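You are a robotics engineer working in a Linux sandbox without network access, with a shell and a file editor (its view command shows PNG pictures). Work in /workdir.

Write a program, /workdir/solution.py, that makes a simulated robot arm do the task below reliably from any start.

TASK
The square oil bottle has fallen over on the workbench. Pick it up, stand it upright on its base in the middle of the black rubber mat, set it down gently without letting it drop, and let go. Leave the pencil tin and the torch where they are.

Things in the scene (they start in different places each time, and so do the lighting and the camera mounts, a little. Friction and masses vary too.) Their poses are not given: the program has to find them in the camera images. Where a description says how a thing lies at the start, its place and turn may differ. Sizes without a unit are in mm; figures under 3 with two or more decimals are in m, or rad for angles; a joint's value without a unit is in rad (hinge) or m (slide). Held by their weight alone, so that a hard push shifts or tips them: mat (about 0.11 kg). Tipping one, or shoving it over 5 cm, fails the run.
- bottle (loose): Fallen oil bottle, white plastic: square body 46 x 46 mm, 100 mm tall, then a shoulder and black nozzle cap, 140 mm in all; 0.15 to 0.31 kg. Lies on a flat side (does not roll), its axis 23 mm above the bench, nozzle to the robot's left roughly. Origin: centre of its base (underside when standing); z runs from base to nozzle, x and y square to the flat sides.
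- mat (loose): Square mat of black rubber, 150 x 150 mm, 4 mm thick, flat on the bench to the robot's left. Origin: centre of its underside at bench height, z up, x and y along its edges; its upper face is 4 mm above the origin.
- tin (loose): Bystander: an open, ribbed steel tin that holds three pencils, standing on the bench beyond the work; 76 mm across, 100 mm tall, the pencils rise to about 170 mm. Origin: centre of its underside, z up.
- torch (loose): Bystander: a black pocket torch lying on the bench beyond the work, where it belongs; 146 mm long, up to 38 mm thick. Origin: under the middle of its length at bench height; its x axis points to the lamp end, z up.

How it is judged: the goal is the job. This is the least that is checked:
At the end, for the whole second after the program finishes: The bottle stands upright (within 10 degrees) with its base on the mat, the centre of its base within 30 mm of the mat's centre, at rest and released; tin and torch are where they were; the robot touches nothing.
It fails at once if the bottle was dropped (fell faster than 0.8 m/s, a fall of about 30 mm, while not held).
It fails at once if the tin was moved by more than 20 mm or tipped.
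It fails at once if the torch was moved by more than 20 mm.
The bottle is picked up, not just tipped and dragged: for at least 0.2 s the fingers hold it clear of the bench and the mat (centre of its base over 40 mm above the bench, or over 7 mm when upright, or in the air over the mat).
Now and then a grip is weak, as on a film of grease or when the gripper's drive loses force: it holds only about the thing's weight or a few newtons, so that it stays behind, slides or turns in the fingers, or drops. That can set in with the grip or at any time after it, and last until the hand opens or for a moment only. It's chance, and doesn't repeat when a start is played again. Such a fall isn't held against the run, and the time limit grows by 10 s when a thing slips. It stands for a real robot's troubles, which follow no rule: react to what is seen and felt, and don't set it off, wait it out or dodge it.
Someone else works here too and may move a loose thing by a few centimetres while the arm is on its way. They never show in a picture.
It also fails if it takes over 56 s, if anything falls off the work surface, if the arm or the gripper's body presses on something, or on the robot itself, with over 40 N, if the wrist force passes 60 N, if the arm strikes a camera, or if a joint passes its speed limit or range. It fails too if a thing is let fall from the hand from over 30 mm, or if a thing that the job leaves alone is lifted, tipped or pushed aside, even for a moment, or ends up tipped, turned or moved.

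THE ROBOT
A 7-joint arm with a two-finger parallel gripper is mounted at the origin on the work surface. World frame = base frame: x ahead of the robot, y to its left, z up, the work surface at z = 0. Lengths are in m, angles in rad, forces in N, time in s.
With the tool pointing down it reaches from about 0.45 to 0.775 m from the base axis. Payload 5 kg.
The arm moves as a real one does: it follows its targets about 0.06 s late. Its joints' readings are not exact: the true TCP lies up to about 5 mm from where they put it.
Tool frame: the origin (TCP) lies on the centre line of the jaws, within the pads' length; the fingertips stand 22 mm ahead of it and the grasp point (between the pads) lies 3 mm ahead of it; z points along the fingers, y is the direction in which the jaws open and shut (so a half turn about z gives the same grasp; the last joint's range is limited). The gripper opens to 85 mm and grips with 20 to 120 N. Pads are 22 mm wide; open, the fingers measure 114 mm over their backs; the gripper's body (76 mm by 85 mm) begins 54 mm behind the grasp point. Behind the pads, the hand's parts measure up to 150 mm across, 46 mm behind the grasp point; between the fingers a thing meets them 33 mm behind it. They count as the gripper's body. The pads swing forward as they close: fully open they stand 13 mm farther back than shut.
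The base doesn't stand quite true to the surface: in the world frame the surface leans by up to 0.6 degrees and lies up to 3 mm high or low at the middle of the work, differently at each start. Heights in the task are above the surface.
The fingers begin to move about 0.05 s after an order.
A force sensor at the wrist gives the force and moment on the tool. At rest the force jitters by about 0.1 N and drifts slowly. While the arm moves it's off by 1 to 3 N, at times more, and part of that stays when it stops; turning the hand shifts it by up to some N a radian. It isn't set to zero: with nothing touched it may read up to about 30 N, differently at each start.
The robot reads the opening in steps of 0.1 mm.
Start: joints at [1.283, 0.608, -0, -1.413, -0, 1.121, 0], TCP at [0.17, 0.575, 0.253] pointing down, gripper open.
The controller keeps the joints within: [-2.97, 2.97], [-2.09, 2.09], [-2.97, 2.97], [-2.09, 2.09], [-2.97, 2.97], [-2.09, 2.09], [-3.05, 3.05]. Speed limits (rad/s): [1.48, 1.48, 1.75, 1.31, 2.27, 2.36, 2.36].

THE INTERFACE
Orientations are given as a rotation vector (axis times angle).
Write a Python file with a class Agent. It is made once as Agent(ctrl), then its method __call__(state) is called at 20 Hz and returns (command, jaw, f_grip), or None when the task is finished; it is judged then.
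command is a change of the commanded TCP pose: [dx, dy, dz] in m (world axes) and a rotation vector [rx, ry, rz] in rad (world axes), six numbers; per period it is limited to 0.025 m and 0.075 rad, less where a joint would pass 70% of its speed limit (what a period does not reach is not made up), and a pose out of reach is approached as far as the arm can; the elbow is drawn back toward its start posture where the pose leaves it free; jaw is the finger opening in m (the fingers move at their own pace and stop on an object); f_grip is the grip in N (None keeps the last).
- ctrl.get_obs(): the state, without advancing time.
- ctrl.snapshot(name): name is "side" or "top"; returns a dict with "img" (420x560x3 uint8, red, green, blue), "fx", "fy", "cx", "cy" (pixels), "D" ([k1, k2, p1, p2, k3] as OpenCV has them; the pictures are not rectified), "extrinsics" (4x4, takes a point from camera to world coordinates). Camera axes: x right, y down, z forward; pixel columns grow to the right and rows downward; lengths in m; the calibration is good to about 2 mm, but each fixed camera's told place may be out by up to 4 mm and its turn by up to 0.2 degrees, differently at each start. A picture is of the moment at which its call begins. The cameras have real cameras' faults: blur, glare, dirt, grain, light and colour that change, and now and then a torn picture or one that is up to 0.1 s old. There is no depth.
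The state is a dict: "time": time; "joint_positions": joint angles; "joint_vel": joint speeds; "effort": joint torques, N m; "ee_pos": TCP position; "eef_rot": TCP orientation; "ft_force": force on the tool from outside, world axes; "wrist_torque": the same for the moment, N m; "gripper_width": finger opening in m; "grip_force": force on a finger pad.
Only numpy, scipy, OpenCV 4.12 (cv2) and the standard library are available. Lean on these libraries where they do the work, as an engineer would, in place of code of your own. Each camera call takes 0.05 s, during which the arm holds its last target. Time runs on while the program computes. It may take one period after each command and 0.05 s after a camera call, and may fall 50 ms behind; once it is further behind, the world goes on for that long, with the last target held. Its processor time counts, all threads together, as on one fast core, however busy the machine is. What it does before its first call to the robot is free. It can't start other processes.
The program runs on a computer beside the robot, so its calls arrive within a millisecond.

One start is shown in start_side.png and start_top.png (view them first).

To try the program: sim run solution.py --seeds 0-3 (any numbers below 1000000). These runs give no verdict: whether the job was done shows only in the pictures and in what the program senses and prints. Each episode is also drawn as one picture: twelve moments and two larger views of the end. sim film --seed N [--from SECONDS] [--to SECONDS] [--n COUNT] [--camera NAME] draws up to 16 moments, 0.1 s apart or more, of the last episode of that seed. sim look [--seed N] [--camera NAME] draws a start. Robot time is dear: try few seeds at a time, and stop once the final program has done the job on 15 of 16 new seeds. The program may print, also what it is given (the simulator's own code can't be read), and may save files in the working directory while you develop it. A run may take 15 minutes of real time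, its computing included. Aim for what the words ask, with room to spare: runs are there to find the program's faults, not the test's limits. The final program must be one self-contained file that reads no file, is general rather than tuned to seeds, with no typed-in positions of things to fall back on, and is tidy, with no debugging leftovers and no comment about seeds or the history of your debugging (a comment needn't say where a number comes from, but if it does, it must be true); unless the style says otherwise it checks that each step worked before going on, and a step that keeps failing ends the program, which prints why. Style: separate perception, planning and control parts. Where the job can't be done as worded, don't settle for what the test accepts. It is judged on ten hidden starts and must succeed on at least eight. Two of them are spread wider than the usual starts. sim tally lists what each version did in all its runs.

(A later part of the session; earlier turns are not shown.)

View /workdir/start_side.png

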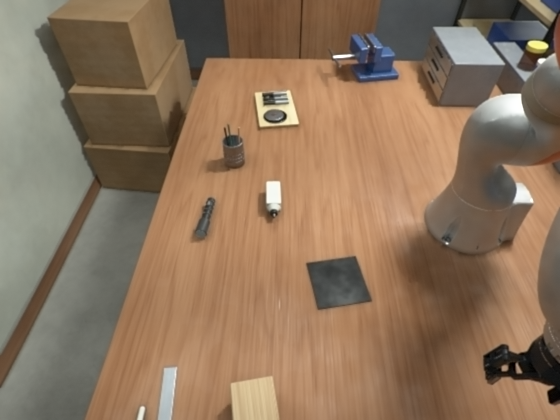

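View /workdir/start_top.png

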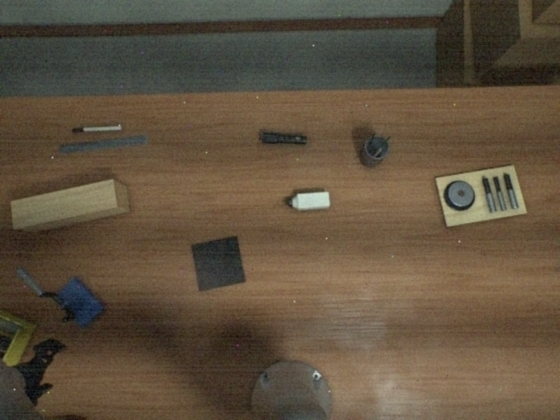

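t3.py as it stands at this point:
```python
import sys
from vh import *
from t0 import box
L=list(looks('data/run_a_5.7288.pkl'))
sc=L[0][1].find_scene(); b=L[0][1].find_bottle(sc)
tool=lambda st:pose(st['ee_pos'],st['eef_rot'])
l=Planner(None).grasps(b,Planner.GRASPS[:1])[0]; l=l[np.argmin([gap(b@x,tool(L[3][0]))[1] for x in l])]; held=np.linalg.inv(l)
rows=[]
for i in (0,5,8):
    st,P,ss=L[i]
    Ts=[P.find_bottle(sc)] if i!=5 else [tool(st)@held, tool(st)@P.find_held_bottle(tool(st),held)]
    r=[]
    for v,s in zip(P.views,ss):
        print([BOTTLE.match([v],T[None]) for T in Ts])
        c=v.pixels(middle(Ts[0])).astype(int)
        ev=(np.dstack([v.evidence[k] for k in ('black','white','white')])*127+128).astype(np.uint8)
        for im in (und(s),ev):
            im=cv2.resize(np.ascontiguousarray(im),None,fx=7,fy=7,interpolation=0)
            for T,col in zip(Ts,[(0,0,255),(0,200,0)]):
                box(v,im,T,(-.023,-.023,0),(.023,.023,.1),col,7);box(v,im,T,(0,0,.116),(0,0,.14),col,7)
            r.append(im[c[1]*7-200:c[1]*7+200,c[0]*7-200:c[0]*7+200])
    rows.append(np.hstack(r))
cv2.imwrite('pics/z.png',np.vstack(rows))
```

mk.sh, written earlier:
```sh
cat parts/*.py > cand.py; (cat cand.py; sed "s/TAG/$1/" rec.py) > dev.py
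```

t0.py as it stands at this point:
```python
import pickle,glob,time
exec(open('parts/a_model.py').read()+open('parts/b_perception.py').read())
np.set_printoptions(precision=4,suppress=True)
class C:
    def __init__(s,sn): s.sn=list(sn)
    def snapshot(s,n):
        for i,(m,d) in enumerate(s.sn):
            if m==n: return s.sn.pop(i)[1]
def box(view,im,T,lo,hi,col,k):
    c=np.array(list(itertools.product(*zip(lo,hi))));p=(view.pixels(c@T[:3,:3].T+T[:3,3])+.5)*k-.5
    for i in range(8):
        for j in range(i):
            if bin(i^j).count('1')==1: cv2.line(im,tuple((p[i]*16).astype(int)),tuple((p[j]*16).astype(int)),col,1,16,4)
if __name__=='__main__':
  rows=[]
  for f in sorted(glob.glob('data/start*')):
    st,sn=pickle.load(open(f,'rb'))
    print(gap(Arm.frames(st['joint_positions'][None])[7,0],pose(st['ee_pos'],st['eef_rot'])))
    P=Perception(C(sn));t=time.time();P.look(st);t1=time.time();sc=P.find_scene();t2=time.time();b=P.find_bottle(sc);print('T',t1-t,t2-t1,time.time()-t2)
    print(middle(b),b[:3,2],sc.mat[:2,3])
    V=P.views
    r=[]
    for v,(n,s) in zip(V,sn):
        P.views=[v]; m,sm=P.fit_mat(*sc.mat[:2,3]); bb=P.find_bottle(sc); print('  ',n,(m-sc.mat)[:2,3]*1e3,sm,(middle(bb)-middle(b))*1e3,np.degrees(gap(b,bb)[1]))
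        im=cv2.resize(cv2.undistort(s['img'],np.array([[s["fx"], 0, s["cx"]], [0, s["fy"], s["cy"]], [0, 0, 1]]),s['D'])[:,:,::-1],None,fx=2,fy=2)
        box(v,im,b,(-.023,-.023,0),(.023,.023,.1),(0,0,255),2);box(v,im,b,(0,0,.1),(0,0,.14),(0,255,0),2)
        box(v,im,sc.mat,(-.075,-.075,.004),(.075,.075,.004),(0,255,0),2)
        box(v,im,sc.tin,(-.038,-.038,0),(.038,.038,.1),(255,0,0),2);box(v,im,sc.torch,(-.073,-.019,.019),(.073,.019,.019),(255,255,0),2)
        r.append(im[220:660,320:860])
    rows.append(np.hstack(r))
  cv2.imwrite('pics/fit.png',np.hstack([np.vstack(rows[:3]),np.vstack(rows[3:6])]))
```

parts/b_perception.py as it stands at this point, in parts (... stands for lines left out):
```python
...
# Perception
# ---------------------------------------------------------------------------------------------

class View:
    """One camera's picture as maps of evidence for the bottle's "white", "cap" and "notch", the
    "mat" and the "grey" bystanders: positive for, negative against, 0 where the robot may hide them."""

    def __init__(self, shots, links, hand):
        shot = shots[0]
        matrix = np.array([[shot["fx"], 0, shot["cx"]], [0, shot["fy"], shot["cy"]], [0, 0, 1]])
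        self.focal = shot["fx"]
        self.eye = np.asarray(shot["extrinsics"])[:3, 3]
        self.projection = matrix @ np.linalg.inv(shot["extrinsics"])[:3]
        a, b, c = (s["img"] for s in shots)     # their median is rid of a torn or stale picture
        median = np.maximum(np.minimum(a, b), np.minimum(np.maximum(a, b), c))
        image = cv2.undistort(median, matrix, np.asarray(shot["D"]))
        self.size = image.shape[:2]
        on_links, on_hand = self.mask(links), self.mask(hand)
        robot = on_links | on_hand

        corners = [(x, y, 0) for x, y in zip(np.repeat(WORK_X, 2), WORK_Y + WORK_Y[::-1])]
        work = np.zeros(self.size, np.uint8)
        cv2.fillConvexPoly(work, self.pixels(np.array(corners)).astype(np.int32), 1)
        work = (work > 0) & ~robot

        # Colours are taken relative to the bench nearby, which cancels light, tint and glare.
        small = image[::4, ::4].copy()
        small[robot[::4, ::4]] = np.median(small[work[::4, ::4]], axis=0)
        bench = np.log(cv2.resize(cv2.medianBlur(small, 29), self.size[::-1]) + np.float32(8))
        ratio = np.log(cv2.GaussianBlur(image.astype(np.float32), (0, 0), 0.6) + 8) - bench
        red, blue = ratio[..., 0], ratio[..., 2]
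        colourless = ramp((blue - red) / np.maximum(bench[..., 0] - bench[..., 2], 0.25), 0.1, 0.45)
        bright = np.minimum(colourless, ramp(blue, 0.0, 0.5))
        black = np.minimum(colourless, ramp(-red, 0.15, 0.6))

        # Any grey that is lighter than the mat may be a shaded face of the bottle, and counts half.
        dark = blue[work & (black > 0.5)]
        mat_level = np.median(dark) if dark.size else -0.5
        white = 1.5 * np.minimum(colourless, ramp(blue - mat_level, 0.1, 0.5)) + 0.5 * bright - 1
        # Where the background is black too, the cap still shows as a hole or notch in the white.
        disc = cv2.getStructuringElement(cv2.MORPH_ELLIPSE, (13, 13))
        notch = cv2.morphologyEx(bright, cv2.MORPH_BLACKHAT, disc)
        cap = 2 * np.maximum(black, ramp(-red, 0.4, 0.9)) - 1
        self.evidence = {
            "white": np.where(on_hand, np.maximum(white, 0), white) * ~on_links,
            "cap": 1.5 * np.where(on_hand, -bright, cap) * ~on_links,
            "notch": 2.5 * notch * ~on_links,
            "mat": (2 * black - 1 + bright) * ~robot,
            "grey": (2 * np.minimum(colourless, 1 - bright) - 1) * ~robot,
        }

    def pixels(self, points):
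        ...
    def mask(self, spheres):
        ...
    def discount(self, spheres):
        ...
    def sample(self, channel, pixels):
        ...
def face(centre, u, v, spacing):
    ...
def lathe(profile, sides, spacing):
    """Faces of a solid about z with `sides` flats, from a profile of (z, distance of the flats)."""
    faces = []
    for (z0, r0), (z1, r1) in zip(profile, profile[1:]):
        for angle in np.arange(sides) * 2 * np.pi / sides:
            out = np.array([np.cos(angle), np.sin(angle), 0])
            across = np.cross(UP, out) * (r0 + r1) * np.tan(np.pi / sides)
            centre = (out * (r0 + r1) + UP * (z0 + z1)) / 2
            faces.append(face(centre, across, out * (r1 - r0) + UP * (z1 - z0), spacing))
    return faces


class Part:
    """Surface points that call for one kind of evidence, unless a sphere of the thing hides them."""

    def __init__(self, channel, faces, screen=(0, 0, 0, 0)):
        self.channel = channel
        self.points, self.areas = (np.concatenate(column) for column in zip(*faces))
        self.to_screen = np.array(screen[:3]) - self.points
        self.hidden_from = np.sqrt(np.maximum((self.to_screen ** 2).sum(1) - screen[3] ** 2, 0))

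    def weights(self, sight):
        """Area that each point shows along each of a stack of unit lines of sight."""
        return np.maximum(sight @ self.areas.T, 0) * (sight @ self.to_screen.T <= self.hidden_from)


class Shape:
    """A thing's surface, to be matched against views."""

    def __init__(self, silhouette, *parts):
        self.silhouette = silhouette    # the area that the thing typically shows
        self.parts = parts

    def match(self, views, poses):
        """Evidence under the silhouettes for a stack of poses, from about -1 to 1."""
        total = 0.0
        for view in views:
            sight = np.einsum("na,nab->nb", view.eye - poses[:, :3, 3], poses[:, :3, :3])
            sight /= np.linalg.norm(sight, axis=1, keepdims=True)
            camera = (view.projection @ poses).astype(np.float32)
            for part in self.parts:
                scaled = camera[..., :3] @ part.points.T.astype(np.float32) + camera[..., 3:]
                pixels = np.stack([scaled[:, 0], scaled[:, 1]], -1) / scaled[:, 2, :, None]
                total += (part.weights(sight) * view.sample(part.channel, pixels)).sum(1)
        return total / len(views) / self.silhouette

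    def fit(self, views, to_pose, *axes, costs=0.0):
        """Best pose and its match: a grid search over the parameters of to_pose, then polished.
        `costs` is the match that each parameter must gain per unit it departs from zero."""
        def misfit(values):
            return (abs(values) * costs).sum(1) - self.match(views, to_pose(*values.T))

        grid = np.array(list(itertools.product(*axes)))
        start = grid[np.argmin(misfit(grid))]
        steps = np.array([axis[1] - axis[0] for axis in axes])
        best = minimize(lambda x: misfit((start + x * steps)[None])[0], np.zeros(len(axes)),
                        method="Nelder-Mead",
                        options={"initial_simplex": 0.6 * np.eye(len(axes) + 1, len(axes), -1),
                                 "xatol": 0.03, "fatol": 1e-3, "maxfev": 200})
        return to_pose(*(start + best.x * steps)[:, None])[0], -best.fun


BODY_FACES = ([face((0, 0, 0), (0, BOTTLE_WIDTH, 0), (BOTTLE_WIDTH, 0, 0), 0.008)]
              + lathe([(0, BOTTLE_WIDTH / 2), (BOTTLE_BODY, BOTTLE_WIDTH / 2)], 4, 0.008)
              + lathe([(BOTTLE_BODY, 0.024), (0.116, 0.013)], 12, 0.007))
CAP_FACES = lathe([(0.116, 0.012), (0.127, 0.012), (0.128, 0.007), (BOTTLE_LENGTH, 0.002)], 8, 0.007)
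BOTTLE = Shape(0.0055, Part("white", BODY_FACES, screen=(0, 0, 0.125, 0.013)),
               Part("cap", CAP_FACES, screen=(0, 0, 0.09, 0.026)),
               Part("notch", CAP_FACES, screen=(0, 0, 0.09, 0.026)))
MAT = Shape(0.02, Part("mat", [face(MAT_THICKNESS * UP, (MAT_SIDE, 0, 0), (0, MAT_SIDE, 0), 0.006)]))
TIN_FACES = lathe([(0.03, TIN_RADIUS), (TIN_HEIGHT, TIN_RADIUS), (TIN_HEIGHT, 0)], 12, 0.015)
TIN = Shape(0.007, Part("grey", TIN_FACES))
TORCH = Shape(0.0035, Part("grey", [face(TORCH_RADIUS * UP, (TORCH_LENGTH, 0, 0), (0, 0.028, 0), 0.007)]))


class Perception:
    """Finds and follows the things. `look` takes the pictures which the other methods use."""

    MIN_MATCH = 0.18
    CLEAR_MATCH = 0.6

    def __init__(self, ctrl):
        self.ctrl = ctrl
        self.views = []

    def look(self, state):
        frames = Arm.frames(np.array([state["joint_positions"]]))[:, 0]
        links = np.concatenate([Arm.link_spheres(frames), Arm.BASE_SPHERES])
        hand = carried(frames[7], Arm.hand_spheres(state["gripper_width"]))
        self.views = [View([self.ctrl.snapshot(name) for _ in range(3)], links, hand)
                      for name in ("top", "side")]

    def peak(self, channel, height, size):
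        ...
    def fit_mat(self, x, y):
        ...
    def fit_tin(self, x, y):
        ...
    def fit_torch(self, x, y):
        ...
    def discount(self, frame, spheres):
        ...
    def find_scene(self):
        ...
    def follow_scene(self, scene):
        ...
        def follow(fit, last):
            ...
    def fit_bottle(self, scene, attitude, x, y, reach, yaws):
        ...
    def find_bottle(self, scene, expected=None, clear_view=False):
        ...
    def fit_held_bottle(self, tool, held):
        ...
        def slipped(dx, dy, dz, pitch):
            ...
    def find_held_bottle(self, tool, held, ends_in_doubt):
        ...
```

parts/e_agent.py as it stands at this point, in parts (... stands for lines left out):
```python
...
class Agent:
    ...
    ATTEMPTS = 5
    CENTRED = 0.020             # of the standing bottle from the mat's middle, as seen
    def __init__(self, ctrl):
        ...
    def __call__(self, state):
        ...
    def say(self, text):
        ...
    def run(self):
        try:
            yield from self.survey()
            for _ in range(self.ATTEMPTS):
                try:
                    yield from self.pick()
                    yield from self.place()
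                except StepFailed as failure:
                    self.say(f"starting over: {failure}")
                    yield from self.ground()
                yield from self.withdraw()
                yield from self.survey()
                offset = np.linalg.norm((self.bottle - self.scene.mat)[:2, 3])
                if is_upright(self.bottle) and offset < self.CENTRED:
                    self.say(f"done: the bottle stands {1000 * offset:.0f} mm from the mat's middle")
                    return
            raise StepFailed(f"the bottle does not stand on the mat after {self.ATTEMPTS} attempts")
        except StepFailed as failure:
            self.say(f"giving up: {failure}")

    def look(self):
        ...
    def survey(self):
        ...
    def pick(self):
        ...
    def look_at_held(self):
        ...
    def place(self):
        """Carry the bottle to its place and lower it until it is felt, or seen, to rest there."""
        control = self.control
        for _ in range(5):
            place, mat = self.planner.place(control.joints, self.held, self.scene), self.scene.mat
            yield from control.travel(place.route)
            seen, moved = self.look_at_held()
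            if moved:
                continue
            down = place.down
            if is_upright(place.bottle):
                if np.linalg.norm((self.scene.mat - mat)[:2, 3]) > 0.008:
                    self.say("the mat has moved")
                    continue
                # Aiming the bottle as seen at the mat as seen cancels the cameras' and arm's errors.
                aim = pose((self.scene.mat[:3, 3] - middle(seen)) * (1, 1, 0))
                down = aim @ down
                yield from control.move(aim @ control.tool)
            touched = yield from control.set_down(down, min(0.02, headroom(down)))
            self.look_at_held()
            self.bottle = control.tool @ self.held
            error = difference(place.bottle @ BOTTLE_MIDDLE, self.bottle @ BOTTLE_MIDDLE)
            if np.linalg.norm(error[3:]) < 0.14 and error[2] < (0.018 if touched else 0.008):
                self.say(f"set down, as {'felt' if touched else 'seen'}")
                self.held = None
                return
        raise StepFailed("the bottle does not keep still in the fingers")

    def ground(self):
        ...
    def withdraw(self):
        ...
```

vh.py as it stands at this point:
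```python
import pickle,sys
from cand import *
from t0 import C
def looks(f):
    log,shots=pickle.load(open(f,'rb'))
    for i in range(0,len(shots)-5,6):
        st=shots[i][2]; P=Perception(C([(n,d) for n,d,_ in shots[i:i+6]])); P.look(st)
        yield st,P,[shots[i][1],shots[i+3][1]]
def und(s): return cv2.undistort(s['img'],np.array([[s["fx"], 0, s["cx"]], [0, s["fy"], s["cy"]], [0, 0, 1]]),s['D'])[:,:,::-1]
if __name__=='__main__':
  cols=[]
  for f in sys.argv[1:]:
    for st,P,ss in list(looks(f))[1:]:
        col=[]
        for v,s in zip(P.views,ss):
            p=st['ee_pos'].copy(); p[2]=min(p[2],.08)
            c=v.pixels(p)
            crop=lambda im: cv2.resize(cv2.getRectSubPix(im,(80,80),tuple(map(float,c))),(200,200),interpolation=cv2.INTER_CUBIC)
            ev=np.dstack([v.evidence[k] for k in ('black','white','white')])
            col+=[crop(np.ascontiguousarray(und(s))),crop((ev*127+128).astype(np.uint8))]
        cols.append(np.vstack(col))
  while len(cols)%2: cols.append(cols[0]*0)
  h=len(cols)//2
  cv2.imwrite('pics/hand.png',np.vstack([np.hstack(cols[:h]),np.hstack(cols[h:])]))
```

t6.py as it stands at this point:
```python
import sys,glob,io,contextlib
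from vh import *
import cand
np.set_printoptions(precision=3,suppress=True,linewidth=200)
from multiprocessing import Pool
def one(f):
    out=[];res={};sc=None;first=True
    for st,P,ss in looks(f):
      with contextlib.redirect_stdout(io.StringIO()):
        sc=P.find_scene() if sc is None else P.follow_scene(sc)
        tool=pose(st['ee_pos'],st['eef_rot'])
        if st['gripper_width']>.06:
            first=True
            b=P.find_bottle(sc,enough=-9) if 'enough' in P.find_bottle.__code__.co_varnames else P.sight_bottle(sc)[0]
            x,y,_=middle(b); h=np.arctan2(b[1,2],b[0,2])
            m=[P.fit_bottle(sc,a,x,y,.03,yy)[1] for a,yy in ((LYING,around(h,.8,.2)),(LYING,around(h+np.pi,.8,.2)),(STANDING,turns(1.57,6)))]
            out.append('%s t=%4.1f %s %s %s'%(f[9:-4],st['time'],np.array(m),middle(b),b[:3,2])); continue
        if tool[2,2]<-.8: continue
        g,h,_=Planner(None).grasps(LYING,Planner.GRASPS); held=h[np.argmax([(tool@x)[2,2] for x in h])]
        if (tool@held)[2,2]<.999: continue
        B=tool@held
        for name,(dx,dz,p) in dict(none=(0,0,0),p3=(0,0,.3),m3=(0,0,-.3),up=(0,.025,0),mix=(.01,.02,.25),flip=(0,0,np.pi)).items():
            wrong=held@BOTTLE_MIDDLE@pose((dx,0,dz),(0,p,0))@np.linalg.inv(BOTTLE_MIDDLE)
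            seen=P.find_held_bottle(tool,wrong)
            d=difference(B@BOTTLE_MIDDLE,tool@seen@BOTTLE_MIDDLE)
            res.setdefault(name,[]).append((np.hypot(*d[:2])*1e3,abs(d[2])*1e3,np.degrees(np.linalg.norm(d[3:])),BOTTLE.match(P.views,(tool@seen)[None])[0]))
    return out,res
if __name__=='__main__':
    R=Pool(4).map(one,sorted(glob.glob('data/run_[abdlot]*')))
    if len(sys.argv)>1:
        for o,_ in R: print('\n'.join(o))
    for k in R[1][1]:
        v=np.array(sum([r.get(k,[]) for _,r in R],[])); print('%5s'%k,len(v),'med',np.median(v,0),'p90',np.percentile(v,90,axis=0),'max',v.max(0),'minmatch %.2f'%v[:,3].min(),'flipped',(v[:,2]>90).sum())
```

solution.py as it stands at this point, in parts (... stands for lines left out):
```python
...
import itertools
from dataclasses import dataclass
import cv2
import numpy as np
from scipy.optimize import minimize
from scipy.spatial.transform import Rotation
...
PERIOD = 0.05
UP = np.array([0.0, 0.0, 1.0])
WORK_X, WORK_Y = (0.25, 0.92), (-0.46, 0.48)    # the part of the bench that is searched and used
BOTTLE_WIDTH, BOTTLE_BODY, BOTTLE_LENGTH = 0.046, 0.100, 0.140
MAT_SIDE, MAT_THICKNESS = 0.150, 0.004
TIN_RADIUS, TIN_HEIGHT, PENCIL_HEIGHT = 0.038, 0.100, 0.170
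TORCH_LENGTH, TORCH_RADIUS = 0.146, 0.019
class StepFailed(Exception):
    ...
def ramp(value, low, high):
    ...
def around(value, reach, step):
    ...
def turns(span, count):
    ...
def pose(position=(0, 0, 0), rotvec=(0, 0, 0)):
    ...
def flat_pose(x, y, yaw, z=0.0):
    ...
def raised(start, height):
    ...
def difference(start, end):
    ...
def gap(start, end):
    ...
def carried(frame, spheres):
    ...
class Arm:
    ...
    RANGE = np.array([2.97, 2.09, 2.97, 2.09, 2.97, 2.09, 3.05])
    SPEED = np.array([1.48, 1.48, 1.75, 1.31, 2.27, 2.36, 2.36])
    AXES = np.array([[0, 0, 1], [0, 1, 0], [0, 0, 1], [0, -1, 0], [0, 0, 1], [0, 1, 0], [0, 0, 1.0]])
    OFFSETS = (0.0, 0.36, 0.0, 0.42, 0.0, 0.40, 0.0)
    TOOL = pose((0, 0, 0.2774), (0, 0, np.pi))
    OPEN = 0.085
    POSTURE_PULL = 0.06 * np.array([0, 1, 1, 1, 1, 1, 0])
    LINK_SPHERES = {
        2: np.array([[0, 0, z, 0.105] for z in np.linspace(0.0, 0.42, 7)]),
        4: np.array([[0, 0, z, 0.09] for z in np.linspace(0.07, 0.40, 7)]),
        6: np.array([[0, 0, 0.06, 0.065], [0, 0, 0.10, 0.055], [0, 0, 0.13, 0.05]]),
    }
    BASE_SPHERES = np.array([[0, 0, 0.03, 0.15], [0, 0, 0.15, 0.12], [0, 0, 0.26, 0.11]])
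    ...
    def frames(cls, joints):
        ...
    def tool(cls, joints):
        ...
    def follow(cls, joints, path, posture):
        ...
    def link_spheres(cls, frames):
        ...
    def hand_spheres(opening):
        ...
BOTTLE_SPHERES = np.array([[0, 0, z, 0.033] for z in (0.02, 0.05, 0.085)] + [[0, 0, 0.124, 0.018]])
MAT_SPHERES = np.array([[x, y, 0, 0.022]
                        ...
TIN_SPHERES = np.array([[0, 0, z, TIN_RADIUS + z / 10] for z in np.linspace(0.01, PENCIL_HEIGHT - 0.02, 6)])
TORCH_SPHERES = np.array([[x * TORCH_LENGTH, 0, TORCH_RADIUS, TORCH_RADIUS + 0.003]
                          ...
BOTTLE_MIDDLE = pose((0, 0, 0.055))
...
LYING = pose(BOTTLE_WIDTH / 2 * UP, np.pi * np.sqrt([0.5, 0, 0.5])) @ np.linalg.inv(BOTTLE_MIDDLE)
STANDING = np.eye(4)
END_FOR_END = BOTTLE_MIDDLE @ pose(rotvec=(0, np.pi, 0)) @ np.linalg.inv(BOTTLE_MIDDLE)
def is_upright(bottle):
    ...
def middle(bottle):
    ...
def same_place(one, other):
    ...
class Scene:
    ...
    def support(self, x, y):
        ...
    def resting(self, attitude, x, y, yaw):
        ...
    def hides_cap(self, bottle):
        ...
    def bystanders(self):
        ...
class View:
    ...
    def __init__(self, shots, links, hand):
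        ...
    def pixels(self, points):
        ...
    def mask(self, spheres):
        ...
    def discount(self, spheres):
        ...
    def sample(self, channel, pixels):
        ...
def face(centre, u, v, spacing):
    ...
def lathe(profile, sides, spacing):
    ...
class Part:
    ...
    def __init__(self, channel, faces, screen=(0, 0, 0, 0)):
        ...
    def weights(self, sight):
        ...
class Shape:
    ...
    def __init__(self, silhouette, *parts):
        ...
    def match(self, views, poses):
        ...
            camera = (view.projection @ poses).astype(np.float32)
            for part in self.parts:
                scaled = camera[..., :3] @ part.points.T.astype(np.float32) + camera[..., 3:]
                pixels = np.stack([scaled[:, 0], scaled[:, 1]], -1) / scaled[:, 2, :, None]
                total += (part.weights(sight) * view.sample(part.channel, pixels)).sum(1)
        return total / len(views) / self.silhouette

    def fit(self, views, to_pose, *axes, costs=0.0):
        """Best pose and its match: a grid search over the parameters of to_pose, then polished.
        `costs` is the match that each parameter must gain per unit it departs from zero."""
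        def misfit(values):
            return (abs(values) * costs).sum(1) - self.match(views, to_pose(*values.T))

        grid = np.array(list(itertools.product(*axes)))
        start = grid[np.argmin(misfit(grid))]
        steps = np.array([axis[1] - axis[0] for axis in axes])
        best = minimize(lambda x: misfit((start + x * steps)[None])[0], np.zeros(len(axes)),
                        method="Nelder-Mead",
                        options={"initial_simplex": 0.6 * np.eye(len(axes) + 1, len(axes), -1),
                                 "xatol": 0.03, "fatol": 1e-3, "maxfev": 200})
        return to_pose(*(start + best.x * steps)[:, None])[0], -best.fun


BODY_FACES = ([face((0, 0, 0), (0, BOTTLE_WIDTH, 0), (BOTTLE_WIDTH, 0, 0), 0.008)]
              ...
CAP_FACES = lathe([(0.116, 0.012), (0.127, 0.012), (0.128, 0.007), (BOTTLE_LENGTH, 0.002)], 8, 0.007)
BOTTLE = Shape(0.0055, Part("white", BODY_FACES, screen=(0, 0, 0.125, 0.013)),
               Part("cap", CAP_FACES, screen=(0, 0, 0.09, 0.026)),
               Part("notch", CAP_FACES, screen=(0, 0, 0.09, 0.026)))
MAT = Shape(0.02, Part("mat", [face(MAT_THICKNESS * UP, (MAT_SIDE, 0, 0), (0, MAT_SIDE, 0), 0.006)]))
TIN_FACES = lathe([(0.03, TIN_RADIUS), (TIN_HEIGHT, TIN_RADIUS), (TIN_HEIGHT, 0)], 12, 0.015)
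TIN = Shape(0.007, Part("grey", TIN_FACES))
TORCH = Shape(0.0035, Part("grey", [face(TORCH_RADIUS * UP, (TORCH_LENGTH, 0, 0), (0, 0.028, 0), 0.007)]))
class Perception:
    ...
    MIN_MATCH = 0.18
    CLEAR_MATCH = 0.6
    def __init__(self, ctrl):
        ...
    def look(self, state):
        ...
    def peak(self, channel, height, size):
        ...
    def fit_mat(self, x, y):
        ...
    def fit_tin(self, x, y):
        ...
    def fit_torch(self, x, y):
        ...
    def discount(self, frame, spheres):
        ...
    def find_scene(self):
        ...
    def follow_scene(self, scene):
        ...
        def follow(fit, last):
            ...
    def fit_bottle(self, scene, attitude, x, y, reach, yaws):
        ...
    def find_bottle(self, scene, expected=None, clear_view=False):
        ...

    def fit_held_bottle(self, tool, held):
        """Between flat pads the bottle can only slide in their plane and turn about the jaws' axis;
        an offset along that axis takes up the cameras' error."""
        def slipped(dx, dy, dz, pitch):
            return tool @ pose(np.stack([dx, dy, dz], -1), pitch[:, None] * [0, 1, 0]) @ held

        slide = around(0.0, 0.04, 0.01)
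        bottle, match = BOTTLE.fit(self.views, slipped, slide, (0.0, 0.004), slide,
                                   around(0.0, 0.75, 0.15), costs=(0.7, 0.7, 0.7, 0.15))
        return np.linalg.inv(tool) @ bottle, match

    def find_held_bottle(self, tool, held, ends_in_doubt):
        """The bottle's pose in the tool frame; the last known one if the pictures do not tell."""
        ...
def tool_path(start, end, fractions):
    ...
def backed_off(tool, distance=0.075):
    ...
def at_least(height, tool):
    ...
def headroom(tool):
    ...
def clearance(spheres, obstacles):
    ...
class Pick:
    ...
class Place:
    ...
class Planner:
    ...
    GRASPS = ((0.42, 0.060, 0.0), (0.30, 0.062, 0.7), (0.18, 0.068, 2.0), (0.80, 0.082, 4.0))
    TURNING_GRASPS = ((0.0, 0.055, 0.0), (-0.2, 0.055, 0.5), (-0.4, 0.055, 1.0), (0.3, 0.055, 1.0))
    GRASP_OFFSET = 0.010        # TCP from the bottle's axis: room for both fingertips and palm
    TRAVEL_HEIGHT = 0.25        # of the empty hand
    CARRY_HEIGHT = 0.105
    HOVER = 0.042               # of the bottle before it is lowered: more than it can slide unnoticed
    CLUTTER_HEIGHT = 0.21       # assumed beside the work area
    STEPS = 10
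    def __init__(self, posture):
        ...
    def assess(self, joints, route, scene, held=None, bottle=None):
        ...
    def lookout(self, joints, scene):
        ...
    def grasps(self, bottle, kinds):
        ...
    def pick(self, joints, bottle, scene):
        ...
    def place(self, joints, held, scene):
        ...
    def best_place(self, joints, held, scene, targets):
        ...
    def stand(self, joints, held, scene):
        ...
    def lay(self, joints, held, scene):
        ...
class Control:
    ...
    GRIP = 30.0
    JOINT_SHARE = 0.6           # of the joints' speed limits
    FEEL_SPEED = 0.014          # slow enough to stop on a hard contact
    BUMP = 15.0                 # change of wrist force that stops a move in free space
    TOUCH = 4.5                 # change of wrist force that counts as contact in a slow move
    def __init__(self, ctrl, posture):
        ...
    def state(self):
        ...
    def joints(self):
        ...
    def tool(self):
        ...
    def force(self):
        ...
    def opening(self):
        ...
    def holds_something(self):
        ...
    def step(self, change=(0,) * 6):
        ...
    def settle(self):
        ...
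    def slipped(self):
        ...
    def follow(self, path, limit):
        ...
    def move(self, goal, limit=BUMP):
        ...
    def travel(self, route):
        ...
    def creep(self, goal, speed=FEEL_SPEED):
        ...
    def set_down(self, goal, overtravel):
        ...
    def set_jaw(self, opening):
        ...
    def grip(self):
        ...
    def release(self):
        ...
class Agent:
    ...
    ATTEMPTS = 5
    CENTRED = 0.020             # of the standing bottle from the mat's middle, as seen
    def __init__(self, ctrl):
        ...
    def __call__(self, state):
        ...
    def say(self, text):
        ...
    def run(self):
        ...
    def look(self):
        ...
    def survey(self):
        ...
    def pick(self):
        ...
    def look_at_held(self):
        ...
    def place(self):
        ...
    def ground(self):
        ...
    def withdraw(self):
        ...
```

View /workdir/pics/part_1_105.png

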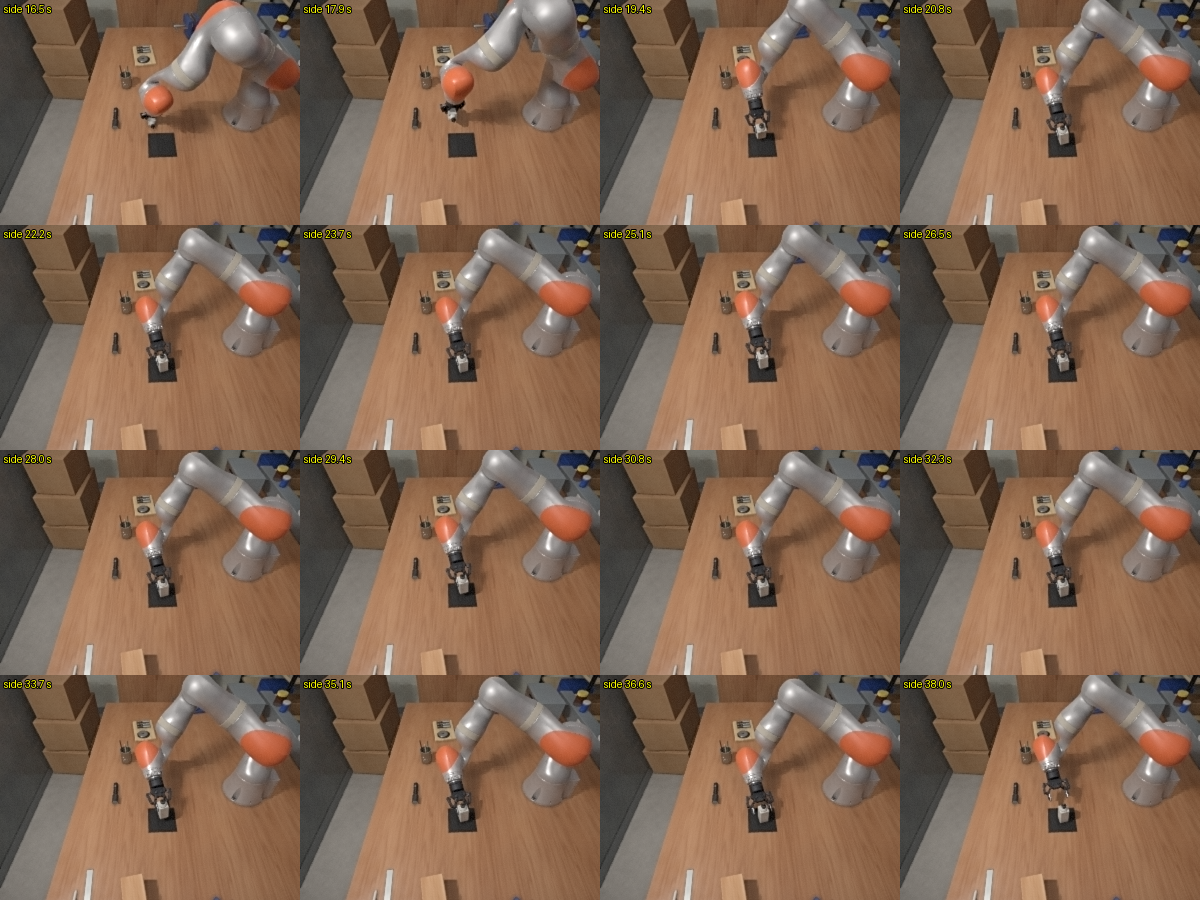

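```bash
cd /workdir; sim run dev.py --seeds 102,105 | grep -v "lies at"
```

```text
seed 102: ran (27.87 s, 1.38 s of it while the program computed)
  peaks (forces smoothed over 0.04 s; joint_speed as a share of its limit): {'wrist_N': 22.44, 'joint_speed': 0.5}; upsets: ['bottle was moved 26 mm at 3.0 s']
  printed:
     10.0 s  starting over: the fingers grip with only 9 N
     17.3 s  gripped at 46 mm
     20.9 s  the bottle has moved in the fingers by 19 mm and 0 degrees
     24.8 s  set down, as felt
     26.6 s  the bottle stands at (0.460, 0.257)
     26.6 s  done: the bottle stands 4 mm from the mat's middle
    saved data/run_g_11.6071.pkl
seed 105: ran (34.78 s, 1.33 s of it while the program computed)
  peaks (forces smoothed over 0.04 s; joint_speed as a share of its limit): {'wrist_N': 18.78, 'joint_speed': 0.55}; upsets: ['bottle was moved 29 mm at 2.4 s']
  printed:
      9.2 s  gripped at 47 mm
     13.1 s  the bottle has moved in the fingers by 28 mm and 0 degrees
     30.8 s  starting over: the bottle does not keep still in the fingers
     33.5 s  the bottle stands at (0.494, 0.201)
     33.5 s  done: the bottle stands 10 mm from the mat's middle
    saved data/run_g_4.8142.pkl
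seed 102 drawn, picture: /workdir/pics/film_31_102.png
seed 105 drawn, picture: /workdir/pics/film_31_105.png
2 run
```

```bash
cd /workdir; cat > t3.py <<'E'
import sys
from vh import *
from t0 import box
np.set_printoptions(precision=3,suppress=True,linewidth=200)
rows=[]
for f,t in (('data/run_g_11.6071.pkl',20.5),('data/run_g_4.8142.pkl',12.7)):
    L=list(looks(f)); sc=L[0][1].find_scene()
    st,P,ss=min(L,key=lambda l:abs(l[0]['time']-t)); P.follow_scene(sc)
    tool=pose(st['ee_pos'],st['eef_rot'])
    g,h,_=Planner(None).grasps(LYING,Planner.GRASPS); held=h[np.argmax([(tool@x)[2,2] for x in h])]
    Ts=[tool@held, tool@P.find_held_bottle(tool,held,False)]; print(difference(*Ts))
    r=[]
    for v,s in zip(P.views,ss):
        print([[Shape(.0055,p).match([v],T[None]).round(3)[0] for p in BOTTLE.parts] for T in Ts])
        c=v.pixels(middle(Ts[0])).astype(int)
        ev=(np.dstack([np.clip((v.evidence['cap']+v.evidence['notch'])/1.5,-1,1),v.evidence['white'],v.evidence['white']])*127+128).astype(np.uint8)
        for im in (und(s),ev):
            im=cv2.resize(np.ascontiguousarray(im),None,fx=7,fy=7,interpolation=0)
            for T,col in zip(Ts,[(0,0,255),(0,200,0)]):
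                box(v,im,T,(-.023,-.023,0),(.023,.023,.1),col,7);box(v,im,T,(0,0,.116),(0,0,.14),col,7)
            r.append(im[c[1]*7-220:c[1]*7+180,c[0]*7-200:c[0]*7+200])
    rows.append(np.hstack(r))
cv2.imwrite('pics/z.png',np.vstack(rows))
E
python3 t3.py
```

View /workdir/pics/z.png

```text
[-0.001  0.005  0.018 -0.009 -0.004  0.   ]
[[np.float64(0.234), np.float64(-0.071), np.float64(0.111)], [np.float64(0.372), np.float64(-0.017), np.float64(0.191)]]
[[np.float64(0.372), np.float64(-0.021), np.float64(0.077)], [np.float64(0.463), np.float64(-0.009), np.float64(0.05)]]
[ 0.003  0.003  0.029 -0.001 -0.001  0.   ]
[[np.float64(0.065), np.float64(-0.042), np.float64(0.124)], [np.float64(0.137), np.float64(-0.008), np.float64(0.166)]]
[[np.float64(0.329), np.float64(-0.018), np.float64(0.045)], [np.float64(0.472), np.float64(0.0), np.float64(0.0)]]
```

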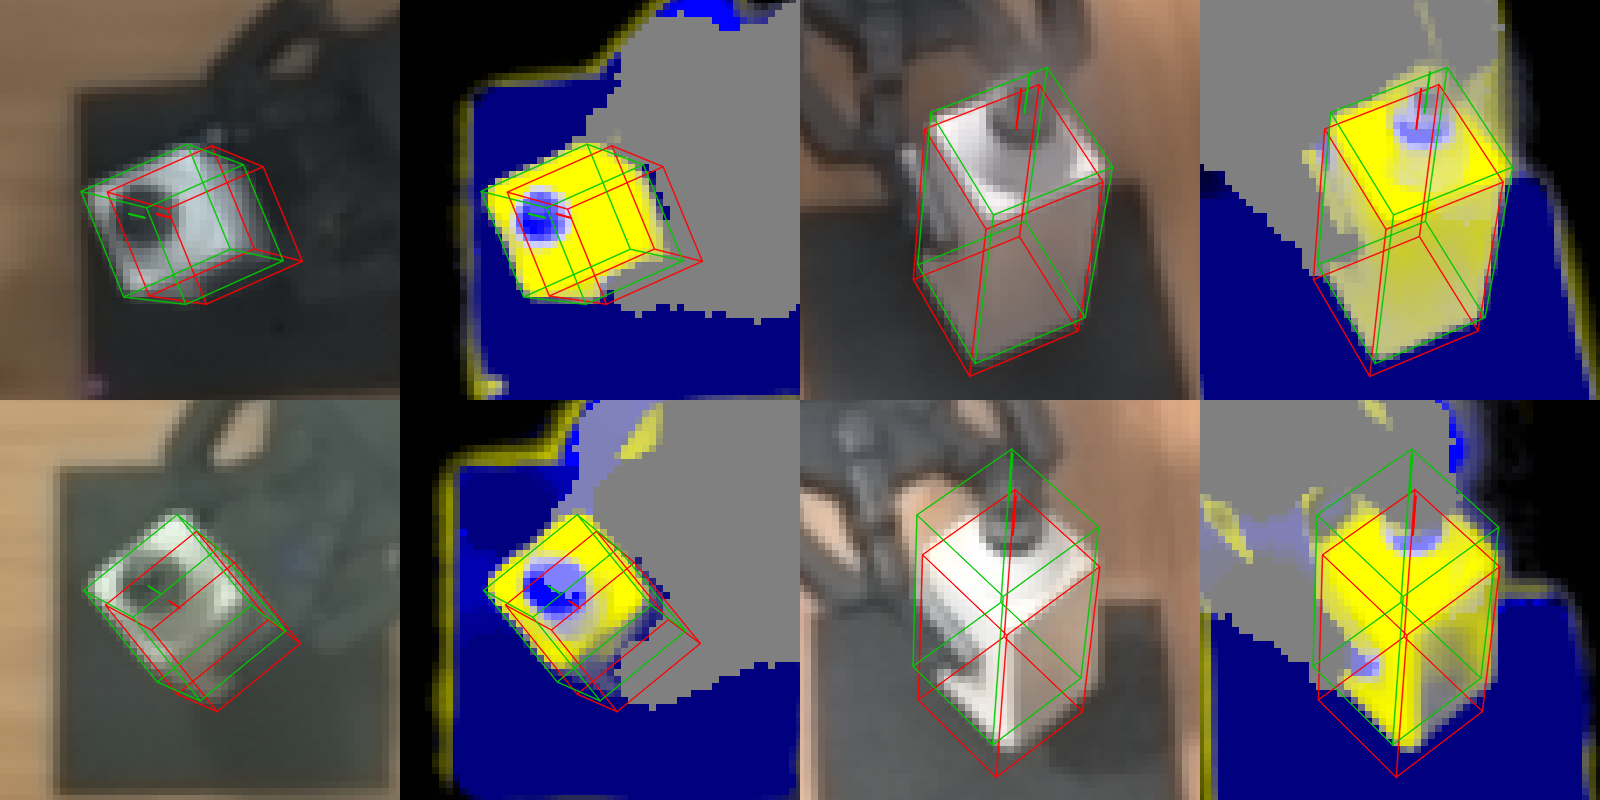

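```bash
cd /workdir; cat > t8.py <<'E'
import sys,glob
from vh import *
np.set_printoptions(precision=1,suppress=True,linewidth=200,floatmode='fixed',sign=' ')
seen=set()
for f in sorted(glob.glob('data/run_[gdblot]*')):
    key=f.split('_')[-1]
    if key in seen: continue
    seen.add(key)
    L=list(looks(f)); P=L[0][1]; sc=P.find_scene(); b=P.find_bottle(sc,clear_view=True); V=P.views
    E=L[-1][1]; E.follow_scene(sc); e=E.find_bottle(sc,clear_view=True); W=E.views
    o=[]
    for v,w in zip(V,W):
        P.views=[v];E.views=[w]
        o.append([P.fit_mat(*sc.mat[:2,3])[0][:2,3], middle(P.fit_bottle(sc,LYING,*middle(b)[:2],.02,around(np.arctan2(b[1,2],b[0,2]),.2,.1))[0])[:2], E.fit_bottle(sc,STANDING,*e[:2,3],.02,turns(1.57,6))[0][:2,3]])
    d=(np.array(o[0])-np.array(o[1]))*1e3
    # in-hand height as seen, against nominal
    hs=[]
    for st,Q,_ in L:
        tool=pose(st['ee_pos'],st['eef_rot'])
        if st['gripper_width']>.06: continue
        g,h,_=Planner(None).grasps(LYING,Planner.GRASPS); held=h[np.argmax([(tool@x)[2,2] for x in h])]
        if (tool@held)[2,2]<.999: continue
        Q.follow_scene(sc); hs.append((round((tool@held)[2,3]*1e3-4),round(1e3*(middle(tool@Q.find_held_bottle(tool,held,False))-middle(tool@held))[2])))
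    print(f[9:-4].ljust(12),'top-side: mat',d[0],'lying',d[1],'standing',d[2],hs[:4])
E
python3 t8.py
```

```text
b_0.4268     top-side: mat [-0.1 -2.4] lying [-2.4 -6.0] standing [-0.5 -1.0] [(45, -3), (0, -3)]
b_1.7100     top-side: mat [-3.4  4.5] lying [ 0.7  8.0] standing [-3.0  8.5] [(45, 6), (0, 9)]
b_12.9628    top-side: mat [ 0.4 -5.0] lying [-3.3 -0.4] standing [ 0.7  4.7] [(45, 5), (-1, 9)]
d_2.6262     top-side: mat [-1.4 -0.9] lying [-1.1  1.0] standing [ 1.5  1.3] [(45, 5), (0, 3)]
d_3.1043     top-side: mat [-3.1 -1.5] lying [-1.5  2.0] standing [-4.4  1.7] [(45, 5), (-4, 4)]
d_5.2393     top-side: mat [-3.1 -6.6] lying [ 2.7 -2.0] standing [ 1.8  0.4] [(45, 5), (-6, 7)]
d_5.9021     top-side: mat [-3.3 -0.6] lying [ 0.5  0.8] standing [ 0.2  1.7] [(45, 6), (-2, 6)]
g_11.6071    top-side: mat [ 1.5  6.4] lying [ 4.1  7.7] standing [  2.9  12.1] [(42, 18), (41, 17), (-6, 20)]
g_4.8142     top-side: mat [ 8.5  9.0] lying [ 12.1  12.3] standing [  7.9  12.8] [(42, 29), (41, 14), (-2, 44), (41, 14)]
lie_0.1905   top-side: mat [ 2.0  1.1] lying [ 8.5  4.6] standing [ 3.4  7.7] [(45, -3), (12, -2)]
lie_3.6743   top-side: mat [ 3.5 -4.6] lying [ 1.0 -3.4] standing [ 4.8 -2.3] [(45, -1), (1, -1)]
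lie_5.8262   top-side: mat [ 4.6 -6.5] lying [ 6.0 -2.4] standing [ 6.0 -1.0] [(45, 4), (-5, 4)]
off_4.3983   top-side: mat [ 0.7 -1.3] lying [ 4.7  5.7] standing [ 0.5  2.5] [(45, 3), (-3, 2)]
off_8.6948   top-side: mat [-6.8 -1.9] lying [-7.5  2.5] standing [-6.2  2.5] [(41, 6), (45, 0), (0, 2)]
turn_2.6725  top-side: mat [ 4.9  0.6] lying [ 7.8  3.2] standing [ 6.1  4.2] [(45, 5), (0, 10)]
```

```bash
cd /workdir; python3 - <<'E'
p='parts/b_perception.py'; s=open(p).read()
s=s.replace("def __init__(self, shots, links, hand):","def __init__(self, shots, correction, links, hand):")
s=s.replace('''        self.eye = np.asarray(shot["extrinsics"])[:3, 3]
        self.projection = matrix @ np.linalg.inv(shot["extrinsics"])[:3]
''','''        camera = pose(correction) @ shot["extrinsics"]
        self.eye = camera[:3, 3]
        self.projection = matrix @ np.linalg.inv(camera)[:3]
''')
s=s.replace('''        self.views = []

''','''        self.views = []
        self.corrections = np.zeros((len(self.CAMERAS), 3))     # to the cameras' told places

''').replace('''    MIN_MATCH = 0.18
''','''    CAMERAS = ("top", "side")
    MIN_MATCH = 0.18
''')
s=s.replace('''        self.views = [View([self.ctrl.snapshot(name) for _ in range(3)], links, hand)
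                      for name in ("top", "side")]
''','''        self.views = [View([self.ctrl.snapshot(name) for _ in range(3)], correction, links, hand)
                      for name, correction in zip(self.CAMERAS, self.corrections)]

    def align_cameras(self, scene, bottle):
        """Shift the cameras so that they agree on the mat and the resting bottle, whose heights are
        known. Left as it is, their disagreement would be read as a height of the held bottle."""
        def offset(view, shape, thing):
            reach = around(0.0, 0.012, 0.004)
            seen, match = shape.fit([view], lambda dx, dy: flat_pose(dx, dy, 0.0) @ thing, reach, reach)
            return np.clip((seen - thing)[:3, 3], -0.012, 0.012) * (match > self.MIN_MATCH)

        offsets = np.array([(offset(view, MAT, scene.mat) + offset(view, BOTTLE, bottle)) / 2
                            for view in self.views])
        self.corrections -= offsets - offsets.mean(0)
''')
open(p,'w').write(s)
p='parts/e_agent.py'; s=open(p).read()
s=s.replace('''            yield from self.survey()
            for _ in range(self.ATTEMPTS):''','''            yield from self.survey()
            self.perception.align_cameras(self.scene, self.bottle)
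            for _ in range(self.ATTEMPTS):''')
s=s.replace("error[2] < (0.018 if touched else 0.008)","(touched or error[2] < 0.008)")
open(p,'w').write(s)
s=open('vh.py').read()
s=s.replace("    for i in range(0,len(shots)-5,6):","    cor=np.zeros((2,3))\n    for i in range(0,len(shots)-5,6):").replace("; P.look(st)\n","; P.corrections=cor; P.look(st)\n        if i==0:\n            sc=P.find_scene(); P.align_cameras(sc,P.find_bottle(sc,clear_view=True)); cor=P.corrections\n            P=Perception(C([(n,d) for n,d,_ in shots[i:i+6]])); P.corrections=cor; P.look(st)\n")
open('vh.py','w').write(s)
s=open('t6.py').read()
s=s.replace("b=P.find_bottle(sc,enough=-9) if 'enough' in P.find_bottle.__code__.co_varnames else P.sight_bottle(sc)[0]","continue").replace("P.find_held_bottle(tool,wrong)","P.find_held_bottle(tool,wrong,name=='flip')").replace("[abdlot]","[abdlotg]")
open('t6.py','w').write(s)
E
sh mk.sh h; export OMP_NUM_THREADS=1; python3 t8.py; python3 t6.py
```

```text
b_0.4268     top-side: mat [-0.8  1.9] lying [-2.0 -2.0] standing [-0.7  0.8] [(45, 2), (0, 2)]
b_1.7100     top-side: mat [-1.4 -2.0] lying [ 2.0  1.9] standing [-1.2  1.5] [(45, -2), (0, 0)]
b_12.9628    top-side: mat [-2.2 -0.2] lying [-0.8 -0.1] standing [ 3.5  4.8] [(45, 7), (-1, 9)]
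d_2.6262     top-side: mat [-0.9 -1.0] lying [-0.2  0.6] standing [ 1.4  0.2] [(45, 5), (0, 5)]
d_3.1043     top-side: mat [-0.2 -1.3] lying [ 1.2  2.7] standing [-0.8  4.1] [(45, 4), (-4, 5)]
d_5.2393     top-side: mat [-3.3 -2.7] lying [-0.2  0.9] standing [-0.3  4.6] [(45, 8), (-6, 9)]
d_5.9021     top-side: mat [-2.7 -1.2] lying [ 1.6  0.8] standing [ 0.9  2.4] [(45, 6), (-2, 6)]
g_11.6071    top-side: mat [-1.1 -0.1] lying [ 1.2  0.6] standing [ 0.8  3.6] [(42, 8), (41, 8), (-6, 10)]
g_4.8142     top-side: mat [-1.3 -0.4] lying [ 1.7  3.4] standing [-2.7  3.5] [(42, 14), (41, 5), (-2, 4), (41, 3)]
lie_0.1905   top-side: mat [-1.5 -2.1] lying [ 4.1  0.7] standing [-1.2  3.8] [(45, -4), (12, -7)]
lie_3.6743   top-side: mat [ 1.3 -0.9] lying [-1.1  0.6] standing [ 2.9  2.3] [(45, 0), (1, 3)]
lie_5.8262   top-side: mat [-0.8 -1.8] lying [ 0.3  1.9] standing [ 1.1  3.1] [(45, 3), (-5, 22)]
off_4.3983   top-side: mat [-1.5 -3.4] lying [ 2.1  4.2] standing [-1.8 -0.8] [(45, 1), (-3, 0)]
off_8.6948   top-side: mat [ 0.6 -1.6] lying [ 0.2  2.4] standing [ 1.1  3.4] [(41, 9), (45, 0), (0, 3)]
turn_2.6725  top-side: mat [-1.1 -1.4] lying [ 1.1  1.1] standing [ 0.1  2.6] [(45, 1), (0, 1)]
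 none 42 med [3.336 4.063 1.238 0.529] p90 [7.437 8.972 3.35  0.606] max [10.571 21.881  6.969  0.665] minmatch 0.30 flipped 0
   p3 42 med [3.388 6.173 1.307 0.529] p90 [ 6.874 11.606  6.691  0.608] max [11.832 24.343 31.357  0.648] minmatch 0.30 flipped 0
   m3 42 med [4.495 4.122 2.633 0.527] p90 [8.546 8.965 7.447 0.608] max [18.76  19.894 17.159  0.665] minmatch 0.30 flipped 0
   up 42 med [3.094 7.556 0.825 0.524] p90 [ 7.731 17.512  3.298  0.607] max [10.913 22.535  7.685  0.665] minmatch 0.30 flipped 0
  mix 42 med [3.228 8.261 1.663 0.525] p90 [ 8.761 18.1    5.929  0.606] max [12.055 37.361 29.697  0.653] minmatch 0.30 flipped 0
 flip 42 med [3.495 4.009 1.254 0.529] p90 [  7.819   7.736 158.599   0.606] max [ 10.55   14.311 179.977   0.665] minmatch 0.29 flipped 5
```

```bash
cd /workdir; export OMP_NUM_THREADS=1; for c in "1.5, 1.0, 1.5, 0.15" "2.2, 1.0, 1.5, 0.15" "1.5, 1.0, 1.5, 0.1"; do cat parts/*.py | sed "s/costs=(0.7, 0.7, 0.7, 0.15)/costs=($c)/" > cand.py; echo $c; python3 t6.py; done; sed -i 's/up=(0,.025,0)/up=(0,.025,0)/' t6.py; sh mk.sh h
```

```text
1.5, 1.0, 1.5, 0.15
 none 42 med [3.316 2.438 1.354 0.529] p90 [7.357 8.369 3.27  0.606] max [10.406 13.65   3.73   0.664] minmatch 0.30 flipped 0
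   p3 42 med [3.479 4.009 1.519 0.528] p90 [7.015 9.122 4.245 0.608] max [10.956 22.366 17.499  0.665] minmatch 0.27 flipped 0
   m3 42 med [3.922 3.789 2.404 0.527] p90 [7.719 7.722 5.987 0.602] max [10.603  8.669  9.02   0.665] minmatch 0.30 flipped 0
   up 42 med [3.163 8.718 0.89  0.52 ] p90 [ 8.367 19.473  4.101  0.608] max [11.347 24.169  6.23   0.661] minmatch 0.30 flipped 0
  mix 42 med [ 3.628 10.829  1.702  0.515] p90 [ 7.843 18.376  6.833  0.604] max [11.492 36.924 31.31   0.651] minmatch 0.30 flipped 0
 flip 42 med [3.876 2.438 1.754 0.529] p90 [  7.357   5.872 157.898   0.606] max [ 10.406   9.905 179.999   0.664] minmatch 0.29 flipped 5
2.2, 1.0, 1.5, 0.15
 none 42 med [3.471 1.634 1.404 0.527] p90 [6.807 6.984 3.196 0.606] max [10.438  8.632  3.836  0.664] minmatch 0.30 flipped 0
   p3 42 med [3.51  2.903 1.884 0.528] p90 [7.414 7.57  4.399 0.607] max [10.782 21.15  18.039  0.662] minmatch 0.27 flipped 0
   m3 42 med [3.918 3.73  2.322 0.527] p90 [7.725 6.219 6.841 0.603] max [10.503  8.482  9.063  0.664] minmatch 0.30 flipped 0
   up 42 med [ 3.217 12.704  1.01   0.521] p90 [ 8.362 23.977  5.447  0.605] max [11.434 25.474  6.4    0.649] minmatch 0.30 flipped 0
  mix 42 med [ 3.569 12.455  1.915  0.51 ] p90 [ 8.117 17.539  6.541  0.601] max [11.238 35.164 31.482  0.647] minmatch 0.30 flipped 0
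 flip 42 med [3.873 1.543 1.82  0.527] p90 [  6.807   5.32  178.485   0.606] max [ 12.955   8.632 180.      0.664] minmatch 0.29 flipped 6
1.5, 1.0, 1.5, 0.1
 none 42 med [3.643 2.215 1.493 0.528] p90 [7.219 7.741 3.497 0.606] max [10.695  9.014  4.909  0.665] minmatch 0.30 flipped 0
   p3 42 med [3.538 3.569 1.941 0.529] p90 [5.58  8.769 4.359 0.607] max [11.192 22.268 32.88   0.665] minmatch 0.30 flipped 0
   m3 42 med [3.655 3.817 2.407 0.529] p90 [7.73  8.012 5.458 0.602] max [10.562 19.647  8.68   0.665] minmatch 0.30 flipped 0
   up 42 med [3.332 8.742 1.17  0.52 ] p90 [ 7.924 19.384  4.473  0.607] max [11.16  25.06   6.933  0.649] minmatch 0.30 flipped 0
  mix 42 med [3.658 9.971 1.701 0.516] p90 [ 8.491 18.419  6.644  0.603] max [11.129 37.01  36.     0.658] minmatch 0.31 flipped 0
 flip 42 med [3.838 2.215 1.879 0.528] p90 [  7.219   6.182 158.015   0.606] max [ 10.695   9.014 179.977   0.665] minmatch 0.29 flipped 5
```

```bash
cd /workdir; python3 - <<'E'
p='parts/b_perception.py'; s=open(p).read()
s=s.replace("def fit(self, views, to_pose, *axes, costs=0.0):","def fit(self, views, to_pose, *axes, doubt=lambda values: 0.0):")
s=s.replace("`costs` is the match that each parameter must gain per unit it departs from zero.","`doubt` gives what is taken off the match of unlikely parameters.")
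s=s.replace("(abs(values) * costs).sum(1) - self","doubt(values) - self")
s=s.replace('''        slide = around(0.0, 0.04, 0.01)
''','''        def doubt(values):
            rise = values[:, :3] @ tool[2, :3]      # things seldom slide upward
            return abs(values) @ (0.6, 0.8, 0.8, 0.14) + 1.8 * np.maximum(rise, 0)

        slide = around(0.0, 0.04, 0.01)
''').replace("costs=(0.7, 0.7, 0.7, 0.15))","doubt=doubt)")
open(p,'w').write(s)
E
sh mk.sh h; export OMP_NUM_THREADS=1; python3 t6.py; cp cand.py solution.py; awk 'length>110{print FNR": "length}' solution.py; sim run solution.py --seeds 200-205 | grep -v "drawn"
```

```text
 none 42 med [3.644 1.552 1.478 0.527] p90 [7.397 6.956 3.121 0.605] max [10.296  8.702  3.467  0.662] minmatch 0.30 flipped 0
   p3 42 med [3.836 3.038 1.858 0.527] p90 [8.743 7.752 4.297 0.607] max [10.801 21.665 18.171  0.666] minmatch 0.28 flipped 0
   m3 42 med [4.145 2.724 2.491 0.527] p90 [7.959 7.375 6.819 0.602] max [10.515  9.324  9.636  0.665] minmatch 0.30 flipped 0
   up 42 med [3.077 6.703 0.843 0.528] p90 [ 7.551 17.549  3.357  0.608] max [10.803 21.982  7.427  0.666] minmatch 0.30 flipped 0
  mix 42 med [3.211 8.123 1.799 0.525] p90 [ 8.074 15.     5.304  0.608] max [11.634 34.686 32.933  0.648] minmatch 0.31 flipped 0
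 flip 42 med [3.966 1.552 1.838 0.527] p90 [  7.296   5.124 179.337   0.605] max [ 10.296   8.079 179.965   0.662] minmatch 0.28 flipped 6
seed 200: ran (20.62 s, 0.47 s of it while the program computed)
  peaks (forces smoothed over 0.04 s; joint_speed as a share of its limit): {'wrist_N': 9.73, 'joint_speed': 0.46}
  printed:
      0.3 s  the bottle lies at (0.415, -0.160)
      3.7 s  the bottle lies at (0.417, -0.157)
      8.2 s  gripped at 46 mm
     17.6 s  set down, as felt
     19.3 s  the bottle stands at (0.657, 0.221)
     19.3 s  done: the bottle stands 4 mm from the mat's middle
seed 201: ran (19.04 s, 0.44 s of it while the program computed)
  peaks (forces smoothed over 0.04 s; joint_speed as a share of its limit): {'wrist_N': 9.44, 'joint_speed': 0.53}
  printed:
      0.3 s  the bottle lies at (0.602, -0.224)
      4.4 s  the bottle lies at (0.603, -0.225)
      8.8 s  gripped at 46 mm
     16.0 s  set down, as felt
     17.7 s  the bottle stands at (0.571, 0.162)
     17.7 s  done: the bottle stands 3 mm from the mat's middle
seed 202: ran (20.32 s, 0.53 s of it while the program computed)
  peaks (forces smoothed over 0.04 s; joint_speed as a share of its limit): {'wrist_N': 9.38, 'joint_speed': 0.39}
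  printed:
      0.3 s  the bottle lies at (0.472, -0.245)
      4.8 s  the bottle lies at (0.471, -0.245)
      9.2 s  gripped at 46 mm
     17.2 s  set down, as felt
     19.0 s  the bottle stands at (0.473, 0.203)
     19.0 s  done: the bottle stands 1 mm from the mat's middle
seed 203: ran (27.72 s, 0.82 s of it while the program computed)
  peaks (forces smoothed over 0.04 s; joint_speed as a share of its limit): {'wrist_N': 11.85, 'joint_speed': 0.57}; upsets: ['bottle was moved 23 mm at 5.1 s']
  printed:
      0.3 s  the bottle lies at (0.594, -0.222)
      6.2 s  the bottle lies at (0.582, -0.202)
     11.4 s  the bottle lies at (0.583, -0.203)
     15.8 s  gripped at 46 mm
     24.7 s  set down, as felt
     26.4 s  the bottle stands at (0.590, 0.191)
     26.4 s  done: the bottle stands 8 mm from the mat's middle
seed 204: ran (19.49 s, 0.54 s of it while the program computed)
  peaks (forces smoothed over 0.04 s; joint_speed as a share of its limit): {'wrist_N': 14.28, 'joint_speed': 0.56}
  printed:
      0.3 s  the bottle lies at (0.520, -0.067)
      3.8 s  the bottle lies at (0.518, -0.067)
      8.2 s  gripped at 46 mm
     16.4 s  set down, as felt
     18.2 s  the bottle stands at (0.546, 0.143)
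     18.2 s  done: the bottle stands 1 mm from the mat's middle
seed 205: stopped at 56.00 s: out of time (56.0 s, 5.42 s of it while the program computed)
  peaks (forces smoothed over 0.04 s; joint_speed as a share of its limit): {'wrist_N': 10.7, 'joint_speed': 0.54}; upsets: ['bottle was moved 21 mm at 2.9 s']
  printed:
      0.3 s  the bottle lies at (0.520, -0.169)
      4.1 s  the bottle lies at (0.519, -0.191)
      5.3 s  the bottle lies at (0.529, -0.200)
      6.7 s  the bottle lies at (0.536, -0.195)
      7.8 s  the bottle lies at (0.530, -0.194)
      7.8 s  starting over: the bottle does not stay in one place
      9.4 s  the bottle lies at (0.519, -0.190)
     11.0 s  the bottle lies at (0.533, -0.199)
     12.4 s  the bottle lies at (0.536, -0.194)
     13.5 s  the bottle lies at (0.533, -0.196)
     16.1 s  starting over: the fingers met something before they were round the bottle
     17.7 s  the bottle lies at (0.532, -0.197)
     18.9 s  the bottle lies at (0.519, -0.187)
     20.4 s  the bottle lies at (0.533, -0.200)
     21.9 s  the bottle lies at (0.530, -0.192)
     22.9 s  the bottle lies at (0.520, -0.186)
     22.9 s  starting over: the bottle does not stay in one place
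     24.5 s  the bottle lies at (0.519, -0.188)
     26.0 s  the bottle lies at (0.529, -0.198)
     27.3 s  the bottle lies at (0.540, -0.188)
     28.4 s  the bottle lies at (0.547, -0.196)
     30.5 s  the bottle lies at (0.536, -0.229)
     30.5 s  starting over: the bottle does not stay in one place
     37.4 s  the bottle lies at (0.518, -0.192)
     41.5 s  the bottle lies at (0.516, -0.195)
     45.9 s  gripped at 46 mm
     50.8 s  the bottle has moved in the fingers by 16 mm and 23 degrees
     52.0 s  the bottle has moved in the fingers by 13 mm and 0 degrees
     55.3 s  set down, as felt
6 run
```

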